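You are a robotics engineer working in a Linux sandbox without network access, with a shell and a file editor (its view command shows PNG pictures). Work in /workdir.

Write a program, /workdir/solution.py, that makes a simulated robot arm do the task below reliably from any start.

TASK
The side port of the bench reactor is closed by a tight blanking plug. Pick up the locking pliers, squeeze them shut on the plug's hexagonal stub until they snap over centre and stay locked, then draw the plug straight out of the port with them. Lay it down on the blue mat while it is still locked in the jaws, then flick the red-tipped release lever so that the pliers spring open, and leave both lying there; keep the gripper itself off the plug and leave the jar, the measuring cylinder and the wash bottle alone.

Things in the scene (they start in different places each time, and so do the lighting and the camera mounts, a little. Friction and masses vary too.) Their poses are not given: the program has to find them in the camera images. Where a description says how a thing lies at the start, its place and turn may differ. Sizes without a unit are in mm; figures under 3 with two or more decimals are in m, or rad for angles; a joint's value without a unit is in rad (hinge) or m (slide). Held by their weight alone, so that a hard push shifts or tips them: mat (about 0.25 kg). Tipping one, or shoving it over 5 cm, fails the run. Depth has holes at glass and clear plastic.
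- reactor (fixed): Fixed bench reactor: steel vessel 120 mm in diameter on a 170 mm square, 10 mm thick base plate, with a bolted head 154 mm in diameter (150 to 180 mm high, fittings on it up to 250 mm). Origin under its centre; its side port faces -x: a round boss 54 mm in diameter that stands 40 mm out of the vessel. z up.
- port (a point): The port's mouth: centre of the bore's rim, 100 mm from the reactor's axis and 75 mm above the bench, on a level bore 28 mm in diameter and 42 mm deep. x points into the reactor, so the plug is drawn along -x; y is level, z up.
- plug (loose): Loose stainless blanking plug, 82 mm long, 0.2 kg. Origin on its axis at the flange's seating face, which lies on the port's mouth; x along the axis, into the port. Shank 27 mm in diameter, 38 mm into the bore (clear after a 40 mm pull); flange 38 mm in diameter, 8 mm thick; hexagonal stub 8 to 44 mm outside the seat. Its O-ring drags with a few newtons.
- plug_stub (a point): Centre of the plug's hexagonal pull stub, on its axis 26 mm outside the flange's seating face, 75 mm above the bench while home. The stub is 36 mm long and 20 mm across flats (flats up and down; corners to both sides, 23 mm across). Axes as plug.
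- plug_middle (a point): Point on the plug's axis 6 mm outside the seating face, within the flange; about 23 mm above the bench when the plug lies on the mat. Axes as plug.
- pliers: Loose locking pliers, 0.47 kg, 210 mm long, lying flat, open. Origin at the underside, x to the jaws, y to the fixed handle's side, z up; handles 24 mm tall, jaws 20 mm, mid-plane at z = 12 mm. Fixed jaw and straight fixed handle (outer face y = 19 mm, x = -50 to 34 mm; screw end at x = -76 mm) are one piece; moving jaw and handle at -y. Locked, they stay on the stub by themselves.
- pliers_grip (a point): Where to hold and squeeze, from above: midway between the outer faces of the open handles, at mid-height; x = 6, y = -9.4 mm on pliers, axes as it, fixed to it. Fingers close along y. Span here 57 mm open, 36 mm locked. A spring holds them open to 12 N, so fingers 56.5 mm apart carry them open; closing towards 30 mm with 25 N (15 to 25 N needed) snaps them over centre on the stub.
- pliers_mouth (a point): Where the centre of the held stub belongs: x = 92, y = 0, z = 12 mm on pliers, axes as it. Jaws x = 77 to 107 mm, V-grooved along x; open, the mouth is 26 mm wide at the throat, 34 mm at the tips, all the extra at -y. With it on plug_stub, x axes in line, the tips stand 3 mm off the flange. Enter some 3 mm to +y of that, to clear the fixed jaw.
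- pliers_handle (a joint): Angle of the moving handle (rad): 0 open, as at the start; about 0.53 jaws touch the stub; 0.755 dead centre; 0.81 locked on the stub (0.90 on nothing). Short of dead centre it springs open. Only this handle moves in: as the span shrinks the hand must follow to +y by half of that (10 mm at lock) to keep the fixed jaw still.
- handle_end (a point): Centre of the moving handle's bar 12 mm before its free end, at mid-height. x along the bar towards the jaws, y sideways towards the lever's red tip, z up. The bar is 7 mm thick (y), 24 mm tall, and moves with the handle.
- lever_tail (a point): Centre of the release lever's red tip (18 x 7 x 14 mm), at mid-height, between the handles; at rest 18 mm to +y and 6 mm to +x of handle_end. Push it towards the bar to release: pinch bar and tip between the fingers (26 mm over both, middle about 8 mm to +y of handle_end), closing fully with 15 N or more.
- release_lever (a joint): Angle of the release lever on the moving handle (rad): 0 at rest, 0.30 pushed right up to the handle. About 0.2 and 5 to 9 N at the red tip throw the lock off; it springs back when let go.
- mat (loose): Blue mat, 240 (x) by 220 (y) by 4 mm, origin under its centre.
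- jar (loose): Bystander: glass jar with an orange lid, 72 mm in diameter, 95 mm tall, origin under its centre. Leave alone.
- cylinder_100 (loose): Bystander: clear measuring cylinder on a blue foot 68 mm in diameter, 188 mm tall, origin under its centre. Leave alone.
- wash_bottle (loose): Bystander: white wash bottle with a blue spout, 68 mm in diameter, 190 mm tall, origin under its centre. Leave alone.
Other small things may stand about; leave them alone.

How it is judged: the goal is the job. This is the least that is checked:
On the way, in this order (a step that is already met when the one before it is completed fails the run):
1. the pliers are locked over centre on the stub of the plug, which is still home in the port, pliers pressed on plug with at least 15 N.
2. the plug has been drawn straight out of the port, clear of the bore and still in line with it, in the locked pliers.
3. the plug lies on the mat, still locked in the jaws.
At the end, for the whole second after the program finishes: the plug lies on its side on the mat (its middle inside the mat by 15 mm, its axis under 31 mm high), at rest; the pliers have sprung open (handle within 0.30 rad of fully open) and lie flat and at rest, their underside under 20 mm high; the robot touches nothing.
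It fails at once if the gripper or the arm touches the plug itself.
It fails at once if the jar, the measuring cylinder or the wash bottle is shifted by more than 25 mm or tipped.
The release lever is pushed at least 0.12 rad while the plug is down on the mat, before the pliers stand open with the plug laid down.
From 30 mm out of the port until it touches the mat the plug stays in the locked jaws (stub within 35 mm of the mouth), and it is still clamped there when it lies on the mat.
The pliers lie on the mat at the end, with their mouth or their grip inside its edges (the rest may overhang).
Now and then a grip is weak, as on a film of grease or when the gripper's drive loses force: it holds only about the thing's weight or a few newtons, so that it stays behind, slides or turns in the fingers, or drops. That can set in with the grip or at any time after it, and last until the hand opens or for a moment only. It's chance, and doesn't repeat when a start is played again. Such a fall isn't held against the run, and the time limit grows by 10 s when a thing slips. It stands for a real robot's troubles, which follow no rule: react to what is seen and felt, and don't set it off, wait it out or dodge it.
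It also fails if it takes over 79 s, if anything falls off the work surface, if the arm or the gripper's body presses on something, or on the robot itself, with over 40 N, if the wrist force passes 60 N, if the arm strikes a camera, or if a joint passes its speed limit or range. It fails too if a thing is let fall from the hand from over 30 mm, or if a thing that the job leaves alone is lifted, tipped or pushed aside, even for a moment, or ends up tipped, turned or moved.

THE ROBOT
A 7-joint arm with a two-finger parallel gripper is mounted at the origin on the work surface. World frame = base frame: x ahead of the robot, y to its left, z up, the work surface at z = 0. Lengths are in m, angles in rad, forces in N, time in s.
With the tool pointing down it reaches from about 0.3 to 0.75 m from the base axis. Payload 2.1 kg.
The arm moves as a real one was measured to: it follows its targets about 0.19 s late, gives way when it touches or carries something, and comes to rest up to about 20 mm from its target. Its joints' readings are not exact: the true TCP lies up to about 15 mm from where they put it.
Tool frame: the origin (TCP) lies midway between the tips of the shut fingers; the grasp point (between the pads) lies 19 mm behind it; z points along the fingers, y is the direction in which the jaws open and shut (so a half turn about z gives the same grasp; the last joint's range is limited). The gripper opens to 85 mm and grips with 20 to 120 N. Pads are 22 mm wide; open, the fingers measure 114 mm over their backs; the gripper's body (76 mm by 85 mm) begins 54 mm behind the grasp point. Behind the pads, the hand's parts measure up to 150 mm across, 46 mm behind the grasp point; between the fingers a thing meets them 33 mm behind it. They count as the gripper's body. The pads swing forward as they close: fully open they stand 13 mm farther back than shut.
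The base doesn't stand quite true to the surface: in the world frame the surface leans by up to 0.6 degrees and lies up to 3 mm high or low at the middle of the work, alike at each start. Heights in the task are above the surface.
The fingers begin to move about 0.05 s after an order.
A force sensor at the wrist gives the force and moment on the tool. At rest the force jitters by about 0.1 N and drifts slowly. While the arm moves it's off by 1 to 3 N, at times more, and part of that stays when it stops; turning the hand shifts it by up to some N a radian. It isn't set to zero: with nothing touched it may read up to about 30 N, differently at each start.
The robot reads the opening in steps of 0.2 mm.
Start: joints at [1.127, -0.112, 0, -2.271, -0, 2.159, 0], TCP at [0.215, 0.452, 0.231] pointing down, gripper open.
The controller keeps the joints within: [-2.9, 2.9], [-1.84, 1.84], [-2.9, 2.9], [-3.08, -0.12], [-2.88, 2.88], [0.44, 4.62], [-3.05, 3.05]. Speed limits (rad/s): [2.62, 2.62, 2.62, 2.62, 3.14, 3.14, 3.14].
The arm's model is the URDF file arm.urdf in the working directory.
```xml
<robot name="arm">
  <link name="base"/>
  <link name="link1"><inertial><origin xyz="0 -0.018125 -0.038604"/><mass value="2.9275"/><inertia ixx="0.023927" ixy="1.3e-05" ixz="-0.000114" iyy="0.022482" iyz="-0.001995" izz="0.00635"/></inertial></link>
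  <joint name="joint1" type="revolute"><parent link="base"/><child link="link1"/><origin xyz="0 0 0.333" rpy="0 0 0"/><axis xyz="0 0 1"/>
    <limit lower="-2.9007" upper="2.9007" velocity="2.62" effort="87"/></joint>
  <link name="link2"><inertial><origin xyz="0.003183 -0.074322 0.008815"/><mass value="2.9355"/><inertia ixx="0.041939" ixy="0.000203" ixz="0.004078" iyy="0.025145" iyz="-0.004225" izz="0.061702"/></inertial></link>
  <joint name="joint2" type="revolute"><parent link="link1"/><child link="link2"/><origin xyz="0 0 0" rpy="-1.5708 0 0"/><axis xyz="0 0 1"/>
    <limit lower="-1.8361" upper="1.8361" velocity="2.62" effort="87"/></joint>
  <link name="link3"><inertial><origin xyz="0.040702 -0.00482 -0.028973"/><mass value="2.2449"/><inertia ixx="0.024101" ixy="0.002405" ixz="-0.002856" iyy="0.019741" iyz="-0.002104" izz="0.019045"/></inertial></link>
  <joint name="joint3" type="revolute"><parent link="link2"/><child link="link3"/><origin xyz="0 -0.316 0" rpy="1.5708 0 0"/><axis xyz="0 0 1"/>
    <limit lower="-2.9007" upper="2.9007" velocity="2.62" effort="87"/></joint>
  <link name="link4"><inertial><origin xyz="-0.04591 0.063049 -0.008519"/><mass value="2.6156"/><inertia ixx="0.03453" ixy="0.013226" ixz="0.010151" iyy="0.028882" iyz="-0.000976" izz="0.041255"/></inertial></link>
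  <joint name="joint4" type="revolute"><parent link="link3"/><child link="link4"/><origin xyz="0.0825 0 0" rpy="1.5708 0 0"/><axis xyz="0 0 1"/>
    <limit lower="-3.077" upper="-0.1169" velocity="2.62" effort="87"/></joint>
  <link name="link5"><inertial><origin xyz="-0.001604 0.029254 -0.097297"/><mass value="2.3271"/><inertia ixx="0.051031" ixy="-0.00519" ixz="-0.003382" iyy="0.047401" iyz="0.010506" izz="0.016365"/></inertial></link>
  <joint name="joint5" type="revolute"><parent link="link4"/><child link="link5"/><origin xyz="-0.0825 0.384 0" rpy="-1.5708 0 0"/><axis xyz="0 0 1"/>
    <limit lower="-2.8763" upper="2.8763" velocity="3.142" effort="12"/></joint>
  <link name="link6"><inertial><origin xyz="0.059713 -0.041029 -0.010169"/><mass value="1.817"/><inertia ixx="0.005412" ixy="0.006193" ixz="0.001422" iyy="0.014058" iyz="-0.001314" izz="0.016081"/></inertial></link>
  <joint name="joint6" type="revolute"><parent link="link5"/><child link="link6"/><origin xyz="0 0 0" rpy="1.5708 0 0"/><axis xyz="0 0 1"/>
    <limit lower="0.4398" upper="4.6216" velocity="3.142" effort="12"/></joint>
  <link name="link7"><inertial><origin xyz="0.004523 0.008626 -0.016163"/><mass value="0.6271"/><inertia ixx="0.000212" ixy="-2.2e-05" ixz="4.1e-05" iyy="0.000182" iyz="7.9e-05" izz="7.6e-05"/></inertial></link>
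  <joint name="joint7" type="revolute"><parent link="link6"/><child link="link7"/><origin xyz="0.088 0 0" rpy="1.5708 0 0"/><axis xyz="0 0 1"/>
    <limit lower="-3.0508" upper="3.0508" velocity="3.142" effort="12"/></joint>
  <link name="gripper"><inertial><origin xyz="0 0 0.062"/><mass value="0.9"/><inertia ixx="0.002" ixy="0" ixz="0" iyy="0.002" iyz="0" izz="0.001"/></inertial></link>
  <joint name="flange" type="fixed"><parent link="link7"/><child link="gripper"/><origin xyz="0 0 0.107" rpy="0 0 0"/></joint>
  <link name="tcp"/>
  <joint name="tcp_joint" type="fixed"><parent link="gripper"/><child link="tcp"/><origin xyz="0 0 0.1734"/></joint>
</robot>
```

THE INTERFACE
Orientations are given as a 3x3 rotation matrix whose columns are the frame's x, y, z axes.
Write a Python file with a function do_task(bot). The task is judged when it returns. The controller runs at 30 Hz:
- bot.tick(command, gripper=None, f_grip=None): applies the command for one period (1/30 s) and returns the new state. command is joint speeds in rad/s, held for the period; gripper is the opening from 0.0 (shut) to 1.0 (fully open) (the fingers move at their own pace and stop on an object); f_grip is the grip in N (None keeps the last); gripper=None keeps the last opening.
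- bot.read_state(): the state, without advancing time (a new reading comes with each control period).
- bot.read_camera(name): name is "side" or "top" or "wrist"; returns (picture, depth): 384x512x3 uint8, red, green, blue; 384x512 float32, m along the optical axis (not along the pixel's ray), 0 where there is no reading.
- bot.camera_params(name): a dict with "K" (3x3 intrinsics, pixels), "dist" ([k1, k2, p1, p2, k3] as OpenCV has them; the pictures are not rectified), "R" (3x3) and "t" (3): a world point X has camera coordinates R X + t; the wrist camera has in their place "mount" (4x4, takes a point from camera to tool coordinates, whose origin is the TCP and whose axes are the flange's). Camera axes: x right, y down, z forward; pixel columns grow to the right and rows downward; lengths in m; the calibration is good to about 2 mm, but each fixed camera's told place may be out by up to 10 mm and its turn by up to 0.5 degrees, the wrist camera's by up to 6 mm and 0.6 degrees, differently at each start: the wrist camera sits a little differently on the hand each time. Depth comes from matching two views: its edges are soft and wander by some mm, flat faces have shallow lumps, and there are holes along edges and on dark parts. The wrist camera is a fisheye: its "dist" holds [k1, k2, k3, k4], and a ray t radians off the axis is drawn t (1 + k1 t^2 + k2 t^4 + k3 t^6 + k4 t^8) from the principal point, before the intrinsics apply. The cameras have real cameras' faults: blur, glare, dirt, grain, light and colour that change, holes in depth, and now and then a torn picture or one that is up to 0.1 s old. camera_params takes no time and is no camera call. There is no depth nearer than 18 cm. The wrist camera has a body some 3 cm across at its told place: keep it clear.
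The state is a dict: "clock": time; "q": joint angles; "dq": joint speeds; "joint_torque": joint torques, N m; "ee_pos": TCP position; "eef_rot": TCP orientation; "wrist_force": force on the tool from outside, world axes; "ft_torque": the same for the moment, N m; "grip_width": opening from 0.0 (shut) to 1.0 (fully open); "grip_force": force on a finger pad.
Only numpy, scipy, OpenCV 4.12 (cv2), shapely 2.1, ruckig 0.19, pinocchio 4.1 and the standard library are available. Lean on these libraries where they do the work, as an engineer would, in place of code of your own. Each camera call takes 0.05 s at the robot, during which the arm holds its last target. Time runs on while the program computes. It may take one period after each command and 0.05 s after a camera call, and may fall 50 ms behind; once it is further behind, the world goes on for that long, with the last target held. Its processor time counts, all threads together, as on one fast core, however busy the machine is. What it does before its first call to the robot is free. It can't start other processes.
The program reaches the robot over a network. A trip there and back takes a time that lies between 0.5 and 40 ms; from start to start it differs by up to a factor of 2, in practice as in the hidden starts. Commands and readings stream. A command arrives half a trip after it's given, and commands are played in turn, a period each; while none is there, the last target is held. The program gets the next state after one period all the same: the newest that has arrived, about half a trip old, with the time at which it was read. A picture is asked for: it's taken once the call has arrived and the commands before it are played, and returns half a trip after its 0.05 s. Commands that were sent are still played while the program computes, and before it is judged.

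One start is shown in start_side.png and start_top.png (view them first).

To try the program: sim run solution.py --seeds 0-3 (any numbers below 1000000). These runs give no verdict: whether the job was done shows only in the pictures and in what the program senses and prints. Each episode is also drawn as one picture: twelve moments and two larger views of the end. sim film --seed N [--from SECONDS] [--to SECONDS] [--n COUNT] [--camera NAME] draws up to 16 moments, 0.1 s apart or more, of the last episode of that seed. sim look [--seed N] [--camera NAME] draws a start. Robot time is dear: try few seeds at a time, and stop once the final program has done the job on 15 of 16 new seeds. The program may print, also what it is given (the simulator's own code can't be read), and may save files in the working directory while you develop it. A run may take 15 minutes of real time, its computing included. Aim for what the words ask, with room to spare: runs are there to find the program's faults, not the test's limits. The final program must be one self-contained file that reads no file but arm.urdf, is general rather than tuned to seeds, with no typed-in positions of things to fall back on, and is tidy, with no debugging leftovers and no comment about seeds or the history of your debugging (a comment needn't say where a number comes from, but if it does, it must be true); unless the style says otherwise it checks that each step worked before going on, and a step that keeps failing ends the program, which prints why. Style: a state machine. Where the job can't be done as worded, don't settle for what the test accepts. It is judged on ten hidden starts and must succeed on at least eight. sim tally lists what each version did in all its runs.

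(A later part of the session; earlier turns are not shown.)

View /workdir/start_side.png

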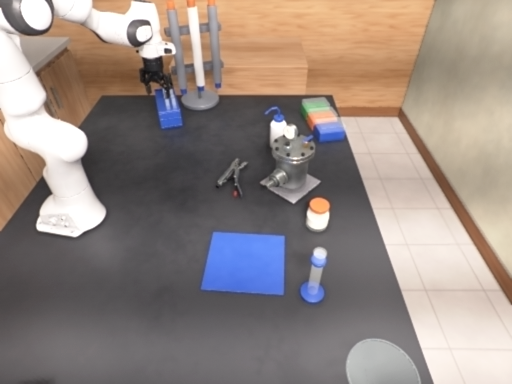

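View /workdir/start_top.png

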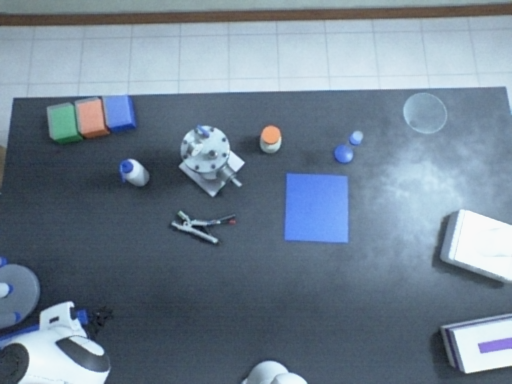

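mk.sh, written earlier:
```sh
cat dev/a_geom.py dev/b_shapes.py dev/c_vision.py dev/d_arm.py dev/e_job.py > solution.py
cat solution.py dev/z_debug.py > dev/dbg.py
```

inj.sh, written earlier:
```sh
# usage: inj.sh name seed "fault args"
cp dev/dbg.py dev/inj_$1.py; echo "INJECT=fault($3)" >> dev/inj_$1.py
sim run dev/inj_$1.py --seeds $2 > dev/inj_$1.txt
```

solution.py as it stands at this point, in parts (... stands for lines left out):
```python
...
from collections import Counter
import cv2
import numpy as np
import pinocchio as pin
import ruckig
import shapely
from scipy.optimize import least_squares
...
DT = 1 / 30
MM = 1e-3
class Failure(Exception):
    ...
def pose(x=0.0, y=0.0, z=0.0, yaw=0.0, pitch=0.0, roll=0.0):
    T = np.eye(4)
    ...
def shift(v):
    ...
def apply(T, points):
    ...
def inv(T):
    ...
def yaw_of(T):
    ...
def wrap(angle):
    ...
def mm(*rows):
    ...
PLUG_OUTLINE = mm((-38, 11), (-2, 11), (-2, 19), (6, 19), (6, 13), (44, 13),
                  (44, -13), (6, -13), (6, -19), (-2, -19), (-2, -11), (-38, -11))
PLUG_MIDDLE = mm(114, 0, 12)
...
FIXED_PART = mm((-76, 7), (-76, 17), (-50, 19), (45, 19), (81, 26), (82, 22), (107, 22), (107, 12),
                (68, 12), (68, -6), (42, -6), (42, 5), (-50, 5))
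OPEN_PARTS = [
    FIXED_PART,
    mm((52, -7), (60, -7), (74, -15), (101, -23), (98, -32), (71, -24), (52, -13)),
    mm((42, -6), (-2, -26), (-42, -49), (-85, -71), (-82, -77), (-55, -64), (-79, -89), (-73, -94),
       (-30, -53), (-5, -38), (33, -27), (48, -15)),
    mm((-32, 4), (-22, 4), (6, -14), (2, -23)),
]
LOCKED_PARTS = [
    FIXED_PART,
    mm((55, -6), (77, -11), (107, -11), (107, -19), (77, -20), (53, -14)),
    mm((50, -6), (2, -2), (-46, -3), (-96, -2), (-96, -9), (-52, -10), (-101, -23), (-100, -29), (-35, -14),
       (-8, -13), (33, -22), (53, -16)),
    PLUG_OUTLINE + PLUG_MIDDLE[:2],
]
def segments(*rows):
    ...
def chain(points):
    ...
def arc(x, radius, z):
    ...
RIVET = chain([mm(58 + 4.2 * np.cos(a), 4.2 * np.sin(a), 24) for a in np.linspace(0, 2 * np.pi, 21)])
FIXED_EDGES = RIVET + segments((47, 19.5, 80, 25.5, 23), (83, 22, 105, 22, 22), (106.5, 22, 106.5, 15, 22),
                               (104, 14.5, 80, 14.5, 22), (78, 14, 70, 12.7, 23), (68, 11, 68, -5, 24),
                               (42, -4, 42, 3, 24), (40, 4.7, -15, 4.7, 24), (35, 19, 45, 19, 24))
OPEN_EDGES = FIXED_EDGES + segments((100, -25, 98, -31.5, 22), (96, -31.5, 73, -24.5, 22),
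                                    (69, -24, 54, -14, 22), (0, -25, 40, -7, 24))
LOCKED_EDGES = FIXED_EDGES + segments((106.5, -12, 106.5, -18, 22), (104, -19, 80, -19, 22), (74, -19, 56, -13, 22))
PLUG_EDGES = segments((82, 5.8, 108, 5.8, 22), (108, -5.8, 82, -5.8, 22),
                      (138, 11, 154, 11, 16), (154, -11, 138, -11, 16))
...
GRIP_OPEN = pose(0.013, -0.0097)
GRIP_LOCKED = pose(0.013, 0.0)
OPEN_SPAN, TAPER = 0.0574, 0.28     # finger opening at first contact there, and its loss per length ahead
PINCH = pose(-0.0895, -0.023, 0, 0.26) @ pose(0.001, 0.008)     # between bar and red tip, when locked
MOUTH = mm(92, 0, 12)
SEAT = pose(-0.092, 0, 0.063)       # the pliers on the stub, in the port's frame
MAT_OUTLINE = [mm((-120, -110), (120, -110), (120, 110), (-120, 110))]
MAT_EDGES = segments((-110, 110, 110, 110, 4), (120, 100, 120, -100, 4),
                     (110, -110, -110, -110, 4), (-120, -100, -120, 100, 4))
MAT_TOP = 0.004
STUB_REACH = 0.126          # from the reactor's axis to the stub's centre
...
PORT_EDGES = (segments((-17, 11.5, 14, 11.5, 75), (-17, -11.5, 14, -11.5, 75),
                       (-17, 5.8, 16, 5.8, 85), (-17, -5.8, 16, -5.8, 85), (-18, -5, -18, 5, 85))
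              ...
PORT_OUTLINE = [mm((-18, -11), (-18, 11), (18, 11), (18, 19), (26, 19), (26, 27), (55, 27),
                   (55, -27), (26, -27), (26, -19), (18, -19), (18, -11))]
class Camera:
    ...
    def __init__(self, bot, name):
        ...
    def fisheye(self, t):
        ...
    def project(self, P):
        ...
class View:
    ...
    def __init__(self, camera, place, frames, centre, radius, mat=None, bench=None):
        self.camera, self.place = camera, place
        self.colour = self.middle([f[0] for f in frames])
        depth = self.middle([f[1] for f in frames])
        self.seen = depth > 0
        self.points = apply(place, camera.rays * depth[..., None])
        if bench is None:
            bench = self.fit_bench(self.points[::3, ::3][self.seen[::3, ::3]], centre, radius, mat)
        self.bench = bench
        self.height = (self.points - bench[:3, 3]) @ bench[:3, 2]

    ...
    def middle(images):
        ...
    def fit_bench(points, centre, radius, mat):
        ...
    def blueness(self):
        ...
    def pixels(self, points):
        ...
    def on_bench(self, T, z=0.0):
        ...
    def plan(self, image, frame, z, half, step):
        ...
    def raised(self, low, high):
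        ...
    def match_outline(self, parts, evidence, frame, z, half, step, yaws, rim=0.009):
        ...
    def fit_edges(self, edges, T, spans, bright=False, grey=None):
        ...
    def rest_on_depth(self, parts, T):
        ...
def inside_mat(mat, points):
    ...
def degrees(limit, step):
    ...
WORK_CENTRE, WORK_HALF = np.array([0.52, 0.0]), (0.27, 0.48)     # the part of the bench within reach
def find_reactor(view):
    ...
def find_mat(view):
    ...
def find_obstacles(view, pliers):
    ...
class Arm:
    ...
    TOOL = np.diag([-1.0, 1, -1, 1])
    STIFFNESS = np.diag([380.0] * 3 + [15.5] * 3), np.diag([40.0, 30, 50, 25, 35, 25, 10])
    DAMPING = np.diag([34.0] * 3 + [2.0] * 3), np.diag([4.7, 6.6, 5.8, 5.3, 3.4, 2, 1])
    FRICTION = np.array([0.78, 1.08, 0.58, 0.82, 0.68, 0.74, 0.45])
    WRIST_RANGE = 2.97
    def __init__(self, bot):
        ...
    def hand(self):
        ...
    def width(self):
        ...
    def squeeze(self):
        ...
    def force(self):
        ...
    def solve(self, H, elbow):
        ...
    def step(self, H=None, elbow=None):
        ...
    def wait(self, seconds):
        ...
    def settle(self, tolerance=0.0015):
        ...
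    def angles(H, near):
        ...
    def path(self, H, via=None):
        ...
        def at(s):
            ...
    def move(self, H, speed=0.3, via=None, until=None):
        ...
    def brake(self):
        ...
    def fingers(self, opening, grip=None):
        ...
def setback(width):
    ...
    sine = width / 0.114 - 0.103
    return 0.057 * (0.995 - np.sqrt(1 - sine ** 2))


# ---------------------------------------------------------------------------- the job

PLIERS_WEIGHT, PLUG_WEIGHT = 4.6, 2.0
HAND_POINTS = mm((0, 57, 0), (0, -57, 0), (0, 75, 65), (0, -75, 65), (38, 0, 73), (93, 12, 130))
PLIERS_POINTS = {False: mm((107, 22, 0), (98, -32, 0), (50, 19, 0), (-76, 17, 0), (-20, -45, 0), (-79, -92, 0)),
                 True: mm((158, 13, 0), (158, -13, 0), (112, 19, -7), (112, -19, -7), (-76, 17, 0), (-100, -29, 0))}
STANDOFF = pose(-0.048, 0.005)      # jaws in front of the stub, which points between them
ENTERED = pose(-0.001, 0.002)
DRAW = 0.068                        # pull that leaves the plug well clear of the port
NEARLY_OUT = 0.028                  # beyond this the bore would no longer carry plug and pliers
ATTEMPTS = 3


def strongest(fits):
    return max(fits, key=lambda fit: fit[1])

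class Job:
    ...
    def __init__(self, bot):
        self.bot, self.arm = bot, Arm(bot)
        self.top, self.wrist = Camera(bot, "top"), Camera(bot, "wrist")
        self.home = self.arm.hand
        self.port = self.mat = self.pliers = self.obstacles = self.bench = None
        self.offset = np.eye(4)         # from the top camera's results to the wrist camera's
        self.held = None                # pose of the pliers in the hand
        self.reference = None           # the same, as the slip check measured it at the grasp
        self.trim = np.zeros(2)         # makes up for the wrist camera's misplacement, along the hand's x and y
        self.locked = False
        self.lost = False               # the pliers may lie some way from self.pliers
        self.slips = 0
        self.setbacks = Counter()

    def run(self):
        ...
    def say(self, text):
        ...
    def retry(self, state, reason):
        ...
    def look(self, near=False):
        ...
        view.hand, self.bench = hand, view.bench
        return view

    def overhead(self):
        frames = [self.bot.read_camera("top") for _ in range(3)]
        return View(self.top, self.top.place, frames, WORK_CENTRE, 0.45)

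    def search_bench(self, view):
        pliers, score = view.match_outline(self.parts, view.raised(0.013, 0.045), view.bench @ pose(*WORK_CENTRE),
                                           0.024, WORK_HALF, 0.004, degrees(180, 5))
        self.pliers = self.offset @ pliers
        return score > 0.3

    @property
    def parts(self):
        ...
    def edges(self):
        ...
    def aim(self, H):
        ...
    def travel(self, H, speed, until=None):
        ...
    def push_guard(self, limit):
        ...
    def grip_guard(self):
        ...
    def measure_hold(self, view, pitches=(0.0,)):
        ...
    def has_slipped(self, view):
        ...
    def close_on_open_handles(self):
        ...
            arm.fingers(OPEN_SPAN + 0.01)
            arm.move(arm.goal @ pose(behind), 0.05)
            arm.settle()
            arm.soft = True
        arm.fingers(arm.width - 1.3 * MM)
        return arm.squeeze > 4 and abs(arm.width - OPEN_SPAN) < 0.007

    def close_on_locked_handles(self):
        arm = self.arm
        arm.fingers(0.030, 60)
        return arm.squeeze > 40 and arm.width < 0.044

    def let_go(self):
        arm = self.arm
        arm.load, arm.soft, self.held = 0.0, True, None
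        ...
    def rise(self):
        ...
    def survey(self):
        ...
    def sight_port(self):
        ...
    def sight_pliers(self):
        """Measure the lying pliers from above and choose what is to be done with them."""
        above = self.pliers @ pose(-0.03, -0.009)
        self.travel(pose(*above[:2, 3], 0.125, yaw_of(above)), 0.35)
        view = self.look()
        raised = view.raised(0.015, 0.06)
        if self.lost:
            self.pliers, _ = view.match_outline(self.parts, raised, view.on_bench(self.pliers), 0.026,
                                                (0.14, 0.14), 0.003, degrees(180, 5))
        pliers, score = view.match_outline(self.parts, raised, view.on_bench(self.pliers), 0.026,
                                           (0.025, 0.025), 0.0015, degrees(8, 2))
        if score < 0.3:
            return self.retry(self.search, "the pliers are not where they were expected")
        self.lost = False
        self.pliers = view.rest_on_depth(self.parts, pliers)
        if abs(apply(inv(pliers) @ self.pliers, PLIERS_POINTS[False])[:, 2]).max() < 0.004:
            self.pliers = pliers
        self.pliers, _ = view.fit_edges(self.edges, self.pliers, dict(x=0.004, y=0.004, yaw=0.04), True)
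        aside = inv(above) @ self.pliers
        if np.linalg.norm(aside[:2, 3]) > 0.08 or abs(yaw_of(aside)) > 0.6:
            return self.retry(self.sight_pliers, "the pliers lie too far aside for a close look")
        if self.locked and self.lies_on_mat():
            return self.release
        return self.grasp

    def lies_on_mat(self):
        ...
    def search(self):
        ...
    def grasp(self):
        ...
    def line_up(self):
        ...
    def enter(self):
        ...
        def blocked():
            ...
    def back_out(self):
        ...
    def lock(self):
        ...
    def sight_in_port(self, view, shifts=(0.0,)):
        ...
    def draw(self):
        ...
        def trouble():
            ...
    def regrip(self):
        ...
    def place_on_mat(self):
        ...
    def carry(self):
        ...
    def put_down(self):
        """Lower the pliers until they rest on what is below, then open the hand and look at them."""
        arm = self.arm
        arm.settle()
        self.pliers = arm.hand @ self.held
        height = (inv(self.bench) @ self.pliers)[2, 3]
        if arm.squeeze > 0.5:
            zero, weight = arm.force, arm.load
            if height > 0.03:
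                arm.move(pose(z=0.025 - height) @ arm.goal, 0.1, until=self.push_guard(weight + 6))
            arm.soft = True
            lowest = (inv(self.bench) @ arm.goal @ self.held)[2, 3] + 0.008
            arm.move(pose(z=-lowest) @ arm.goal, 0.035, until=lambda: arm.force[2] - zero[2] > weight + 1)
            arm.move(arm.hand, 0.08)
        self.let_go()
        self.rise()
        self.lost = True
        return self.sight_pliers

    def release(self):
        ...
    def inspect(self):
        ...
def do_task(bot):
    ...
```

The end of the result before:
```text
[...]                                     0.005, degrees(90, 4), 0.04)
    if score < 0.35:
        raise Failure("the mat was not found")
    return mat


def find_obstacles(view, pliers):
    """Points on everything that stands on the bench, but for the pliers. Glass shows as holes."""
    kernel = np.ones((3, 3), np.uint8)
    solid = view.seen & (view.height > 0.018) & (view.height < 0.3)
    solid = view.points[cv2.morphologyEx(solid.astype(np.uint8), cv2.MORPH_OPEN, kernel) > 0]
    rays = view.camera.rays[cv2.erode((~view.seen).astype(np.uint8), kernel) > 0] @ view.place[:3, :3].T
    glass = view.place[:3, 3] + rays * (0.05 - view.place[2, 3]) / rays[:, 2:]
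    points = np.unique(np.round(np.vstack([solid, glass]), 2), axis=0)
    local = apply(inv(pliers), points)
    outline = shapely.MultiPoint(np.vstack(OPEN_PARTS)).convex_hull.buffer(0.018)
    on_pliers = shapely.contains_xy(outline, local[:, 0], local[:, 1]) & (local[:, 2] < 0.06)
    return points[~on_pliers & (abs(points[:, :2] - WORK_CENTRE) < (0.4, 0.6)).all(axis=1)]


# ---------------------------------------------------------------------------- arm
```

```bash
cd /workdir; python3 - <<'E'
def rep(s,a,b):
    assert s.count(a)==1,(s.count(a),a);return s.replace(a,b)
s=open('dev/e_job.py').read()
a=s.index("        height = (inv(self.bench) @ self.pliers)[2, 3]");b=s.index("            arm.move(arm.hand, 0.08)")
s=s[:a]+'''
        def height():
            return (inv(self.bench) @ arm.hand @ self.held)[2, 3]

        if arm.squeeze > 0.5:
            zero, weight = arm.force, arm.load
            if height() > 0.03:
                arm.move(pose(z=0.025 - height()) @ arm.goal, 0.1, until=self.push_guard(weight + 6))
            arm.soft = True
            for press in (1, 7):
                arm.move(pose(z=-0.008 - height()) @ arm.goal, 0.035,
                         until=lambda: arm.force[2] - zero[2] > weight + press)
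                if height() < 0.022:
                    break
                arm.grip = 20           # an early touch: they hang askew, so let them turn flat
'''+s[b:]
s=rep(s,"beyond this the bore would no longer carry plug and pliers","beyond this the bore is not trusted to carry plug and pliers")
s=rep(s,"HAND_POINTS = mm(","# Outermost points of the hand, and of the pliers when open (False) and locked on the plug (True).\nHAND_POINTS = mm(")
s=rep(s,'''PLIERS_POINTS[False])[:, 2]).max() < 0.004:
''','''PLIERS_POINTS[False])[:, 2]).max() < 0.004:    # lying flat
''')
s=rep(s,"self.slips = 0\n","self.slips = 0                  # slip alarms so far\n")
s=s.replace("ATTEMPTS","RETRIES")
s=rep(s,'''    def close_on_locked_handles(self):
''','''    def close_on_locked_handles(self):
        """Grip firmly, since the plug hangs far ahead of the fingers."""
''')
s=rep(s,'''    def search_bench(self, view):
''','''    def search_bench(self, view):
        """Look for the pliers in a top view; returns whether they were found."""
''')
open('dev/e_job.py','w').write(s)
s=open('dev/c_vision.py').read()
s=rep(s,"        self.camera, self.place = camera, place\n","        self.camera, self.place = camera, place\n        self.hand = None                # for a wrist view, the hand's pose\n")
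open('dev/c_vision.py','w').write(s)
E
sh dev/mk.sh; awk 'length>120{print FILENAME":"FNR}' solution.py
sh dev/inj.sh h 13 "'carry',.3,'weak',.42,3.";  sh dev/inj.sh i 14 "'lock',.62,'weak',99,10"; cat dev/inj_[hi].txt | grep -v "outline \|edges\|printed"| cut -c1-120 | sed 's/^ *//; s/peaks.*: {/{/'
```

```text
seed 13: ran (47.38 s, 1.36 s of it while the program computed)
{'wrist_N': 10.66, 'joint_speed': 0.36}
key 50310
0.0 s  survey   w 84.9 sq 0.0 F [-2.3 21.7  6.2]
0.0 s  sight_port   w 84.9 sq 0.0 F [-2.3 21.7  6.2]
3.7 s  sight_pliers   w 84.9 sq 0.0 F [ 4.2 19.6  6. ]
rest [-1.4  0.2  0. ]
5.4 s  grasp   w 84.9 sq 0.0 F [ 5.  20.7  6.1]
hold [-13.8   4.9   0.   -1.3   1.   -0.1]
hold [-13.8   4.9   0.   -1.3   1.5  -0.1]
10.4 s  line_up   w 55.3 sq 8.8 F [ 4.8 21.1  1.1]
hold [-14.1   4.7   0.   -1.1   1.2  -0.1]
13.4 s  enter   w 55.3 sq 8.8 F [ 4.3 19.6  1.5]
hold [-14.7   4.6   0.6  -1.    2.2   0. ]
16.5 s  lock   w 55.3 sq 8.8 F [ 4.3 19.5  1.3]
18.0 s  draw   w 38.3 sq 51.0 F [ 5.  16.6  0.9]
hold [-13.6  -4.3  -1.7   1.    2.2  -0.1]
hold [-13.7  -4.6  -1.1   1.4   3.7  -0.1]
22.1 s  carry   w 37.7 sq 60.3 F [ 4.6 19.5 -1.1]
>>> fault weak 22.4
22.6 s  the grip gave way on the way to the mat   w 40.5 sq 15.7 F [ 4.7 21.4 -0.6]
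22.6 s  put_down   w 40.5 sq 15.7 F [ 4.7 21.4 -0.6]
>>> fault ends 22.8333
24.6 s  sight_pliers   w 50.1 sq 0.0 F [ 4.4 19.4  6.3]
rest [ 2.2 -1.3  0. ]
26.0 s  grasp   w 84.9 sq 0.0 F [ 4.6 19.2  6.1]
hold [-11.9  -3.6  -3.4   0.5  -1.5   0.1]
hold [-11.7  -3.6  -3.4   0.8  -0.5   0.1]
30.3 s  carry   w 38.7 sq 58.6 F [ 4.3 19.4 -1.3]
hold [-12.2  -3.1  -3.4   0.3  -0.6   0.1]
33.6 s  put_down   w 38.7 sq 58.6 F [ 4.3 19.2 -1.6]
36.9 s  sight_pliers   w 58.7 sq 0.0 F [ 4.4 19.5  6.5]
rest [ 4.9 -1.8  0. ]
38.2 s  release   w 84.9 sq 0.0 F [ 4.3 19.5  5.8]
44.4 s  inspect   w 49.7 sq 0.0 F [ 4.5 20.3  6.6]
45.9 s  done: the pliers lie open and the plug is 79 mm inside the mat   w 84.9 sq 0.0 F [ 4.6 19.3  6.1]
trim [0. 4.] port [645.8  79.   10.9  42.   -0.6  -1.4]
seed 13 drawn, picture: /workdir/pics/film_40_13.png
1 run
seed 14: ran (27.68 s, 0.53 s of it while the program computed)
{'wrist_N': 6.06, 'joint_speed': 0.33}
key 17567
0.0 s  survey   w 84.9 sq 0.0 F [ 6.1  4.7 -2.7]
0.0 s  sight_port   w 84.9 sq 0.0 F [ 6.1  4.7 -2.7]
4.0 s  sight_pliers   w 84.9 sq 0.0 F [ 6.8  6.  -2.6]
rest [-1.2  0.3  0. ]
5.9 s  grasp   w 84.9 sq 0.0 F [ 6.9  5.7 -2.9]
hold [-14.1   6.7  -0.   -1.2   1.3  -0.1]
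hold [-14.3   6.5  -0.   -1.    1.9  -0.1]
10.8 s  line_up   w 56.5 sq 8.0 F [ 6.9  5.8 -7.4]
hold [-12.9   5.4  -0.   -0.3   0.8  -0.1]
15.1 s  enter   w 56.5 sq 8.0 F [ 6.7  5.8 -7.3]
hold [-12.6   6.3  -0.   -0.6   0.5  -0.1]
18.1 s  lock   w 56.5 sq 8.0 F [ 6.6  5.8 -7.3]
>>> fault weak 18.725
20.2 s  the handles did not lock   w 56.3 sq 0.0 F [ 6.7  5.8 -2.8]
20.2 s  back_out   w 56.3 sq 0.0 F [ 6.7  5.8 -2.8]
21.8 s  put_down   w 56.3 sq 0.0 F [ 6.9  5.9 -2.7]
>>> fault ends 22.725
23.8 s  sight_pliers   w 80.0 sq 0.0 F [ 6.9  5.8 -2.2]
rest [ 24.6 -21.1   0. ]
24.9 s  the pliers lie too far aside for a close look   w 84.9 sq 0.0 F [ 6.8  5.9 -2.7]
24.9 s  sight_pliers   w 84.9 sq 0.0 F [ 6.8  5.9 -2.7]
rest [ 25.1 -21.   -0. ]
26.4 s  grasp   w 84.9 sq 0.0 F [ 6.8  6.  -2.6]
stopped: the pliers lie where the gripper would touch the plug
trim [0.  2.7] port [639.4  -6.7   6.9  58.4   0.2  -1. ]
seed 14 drawn, picture: /workdir/pics/film_41_14.png
1 run
```

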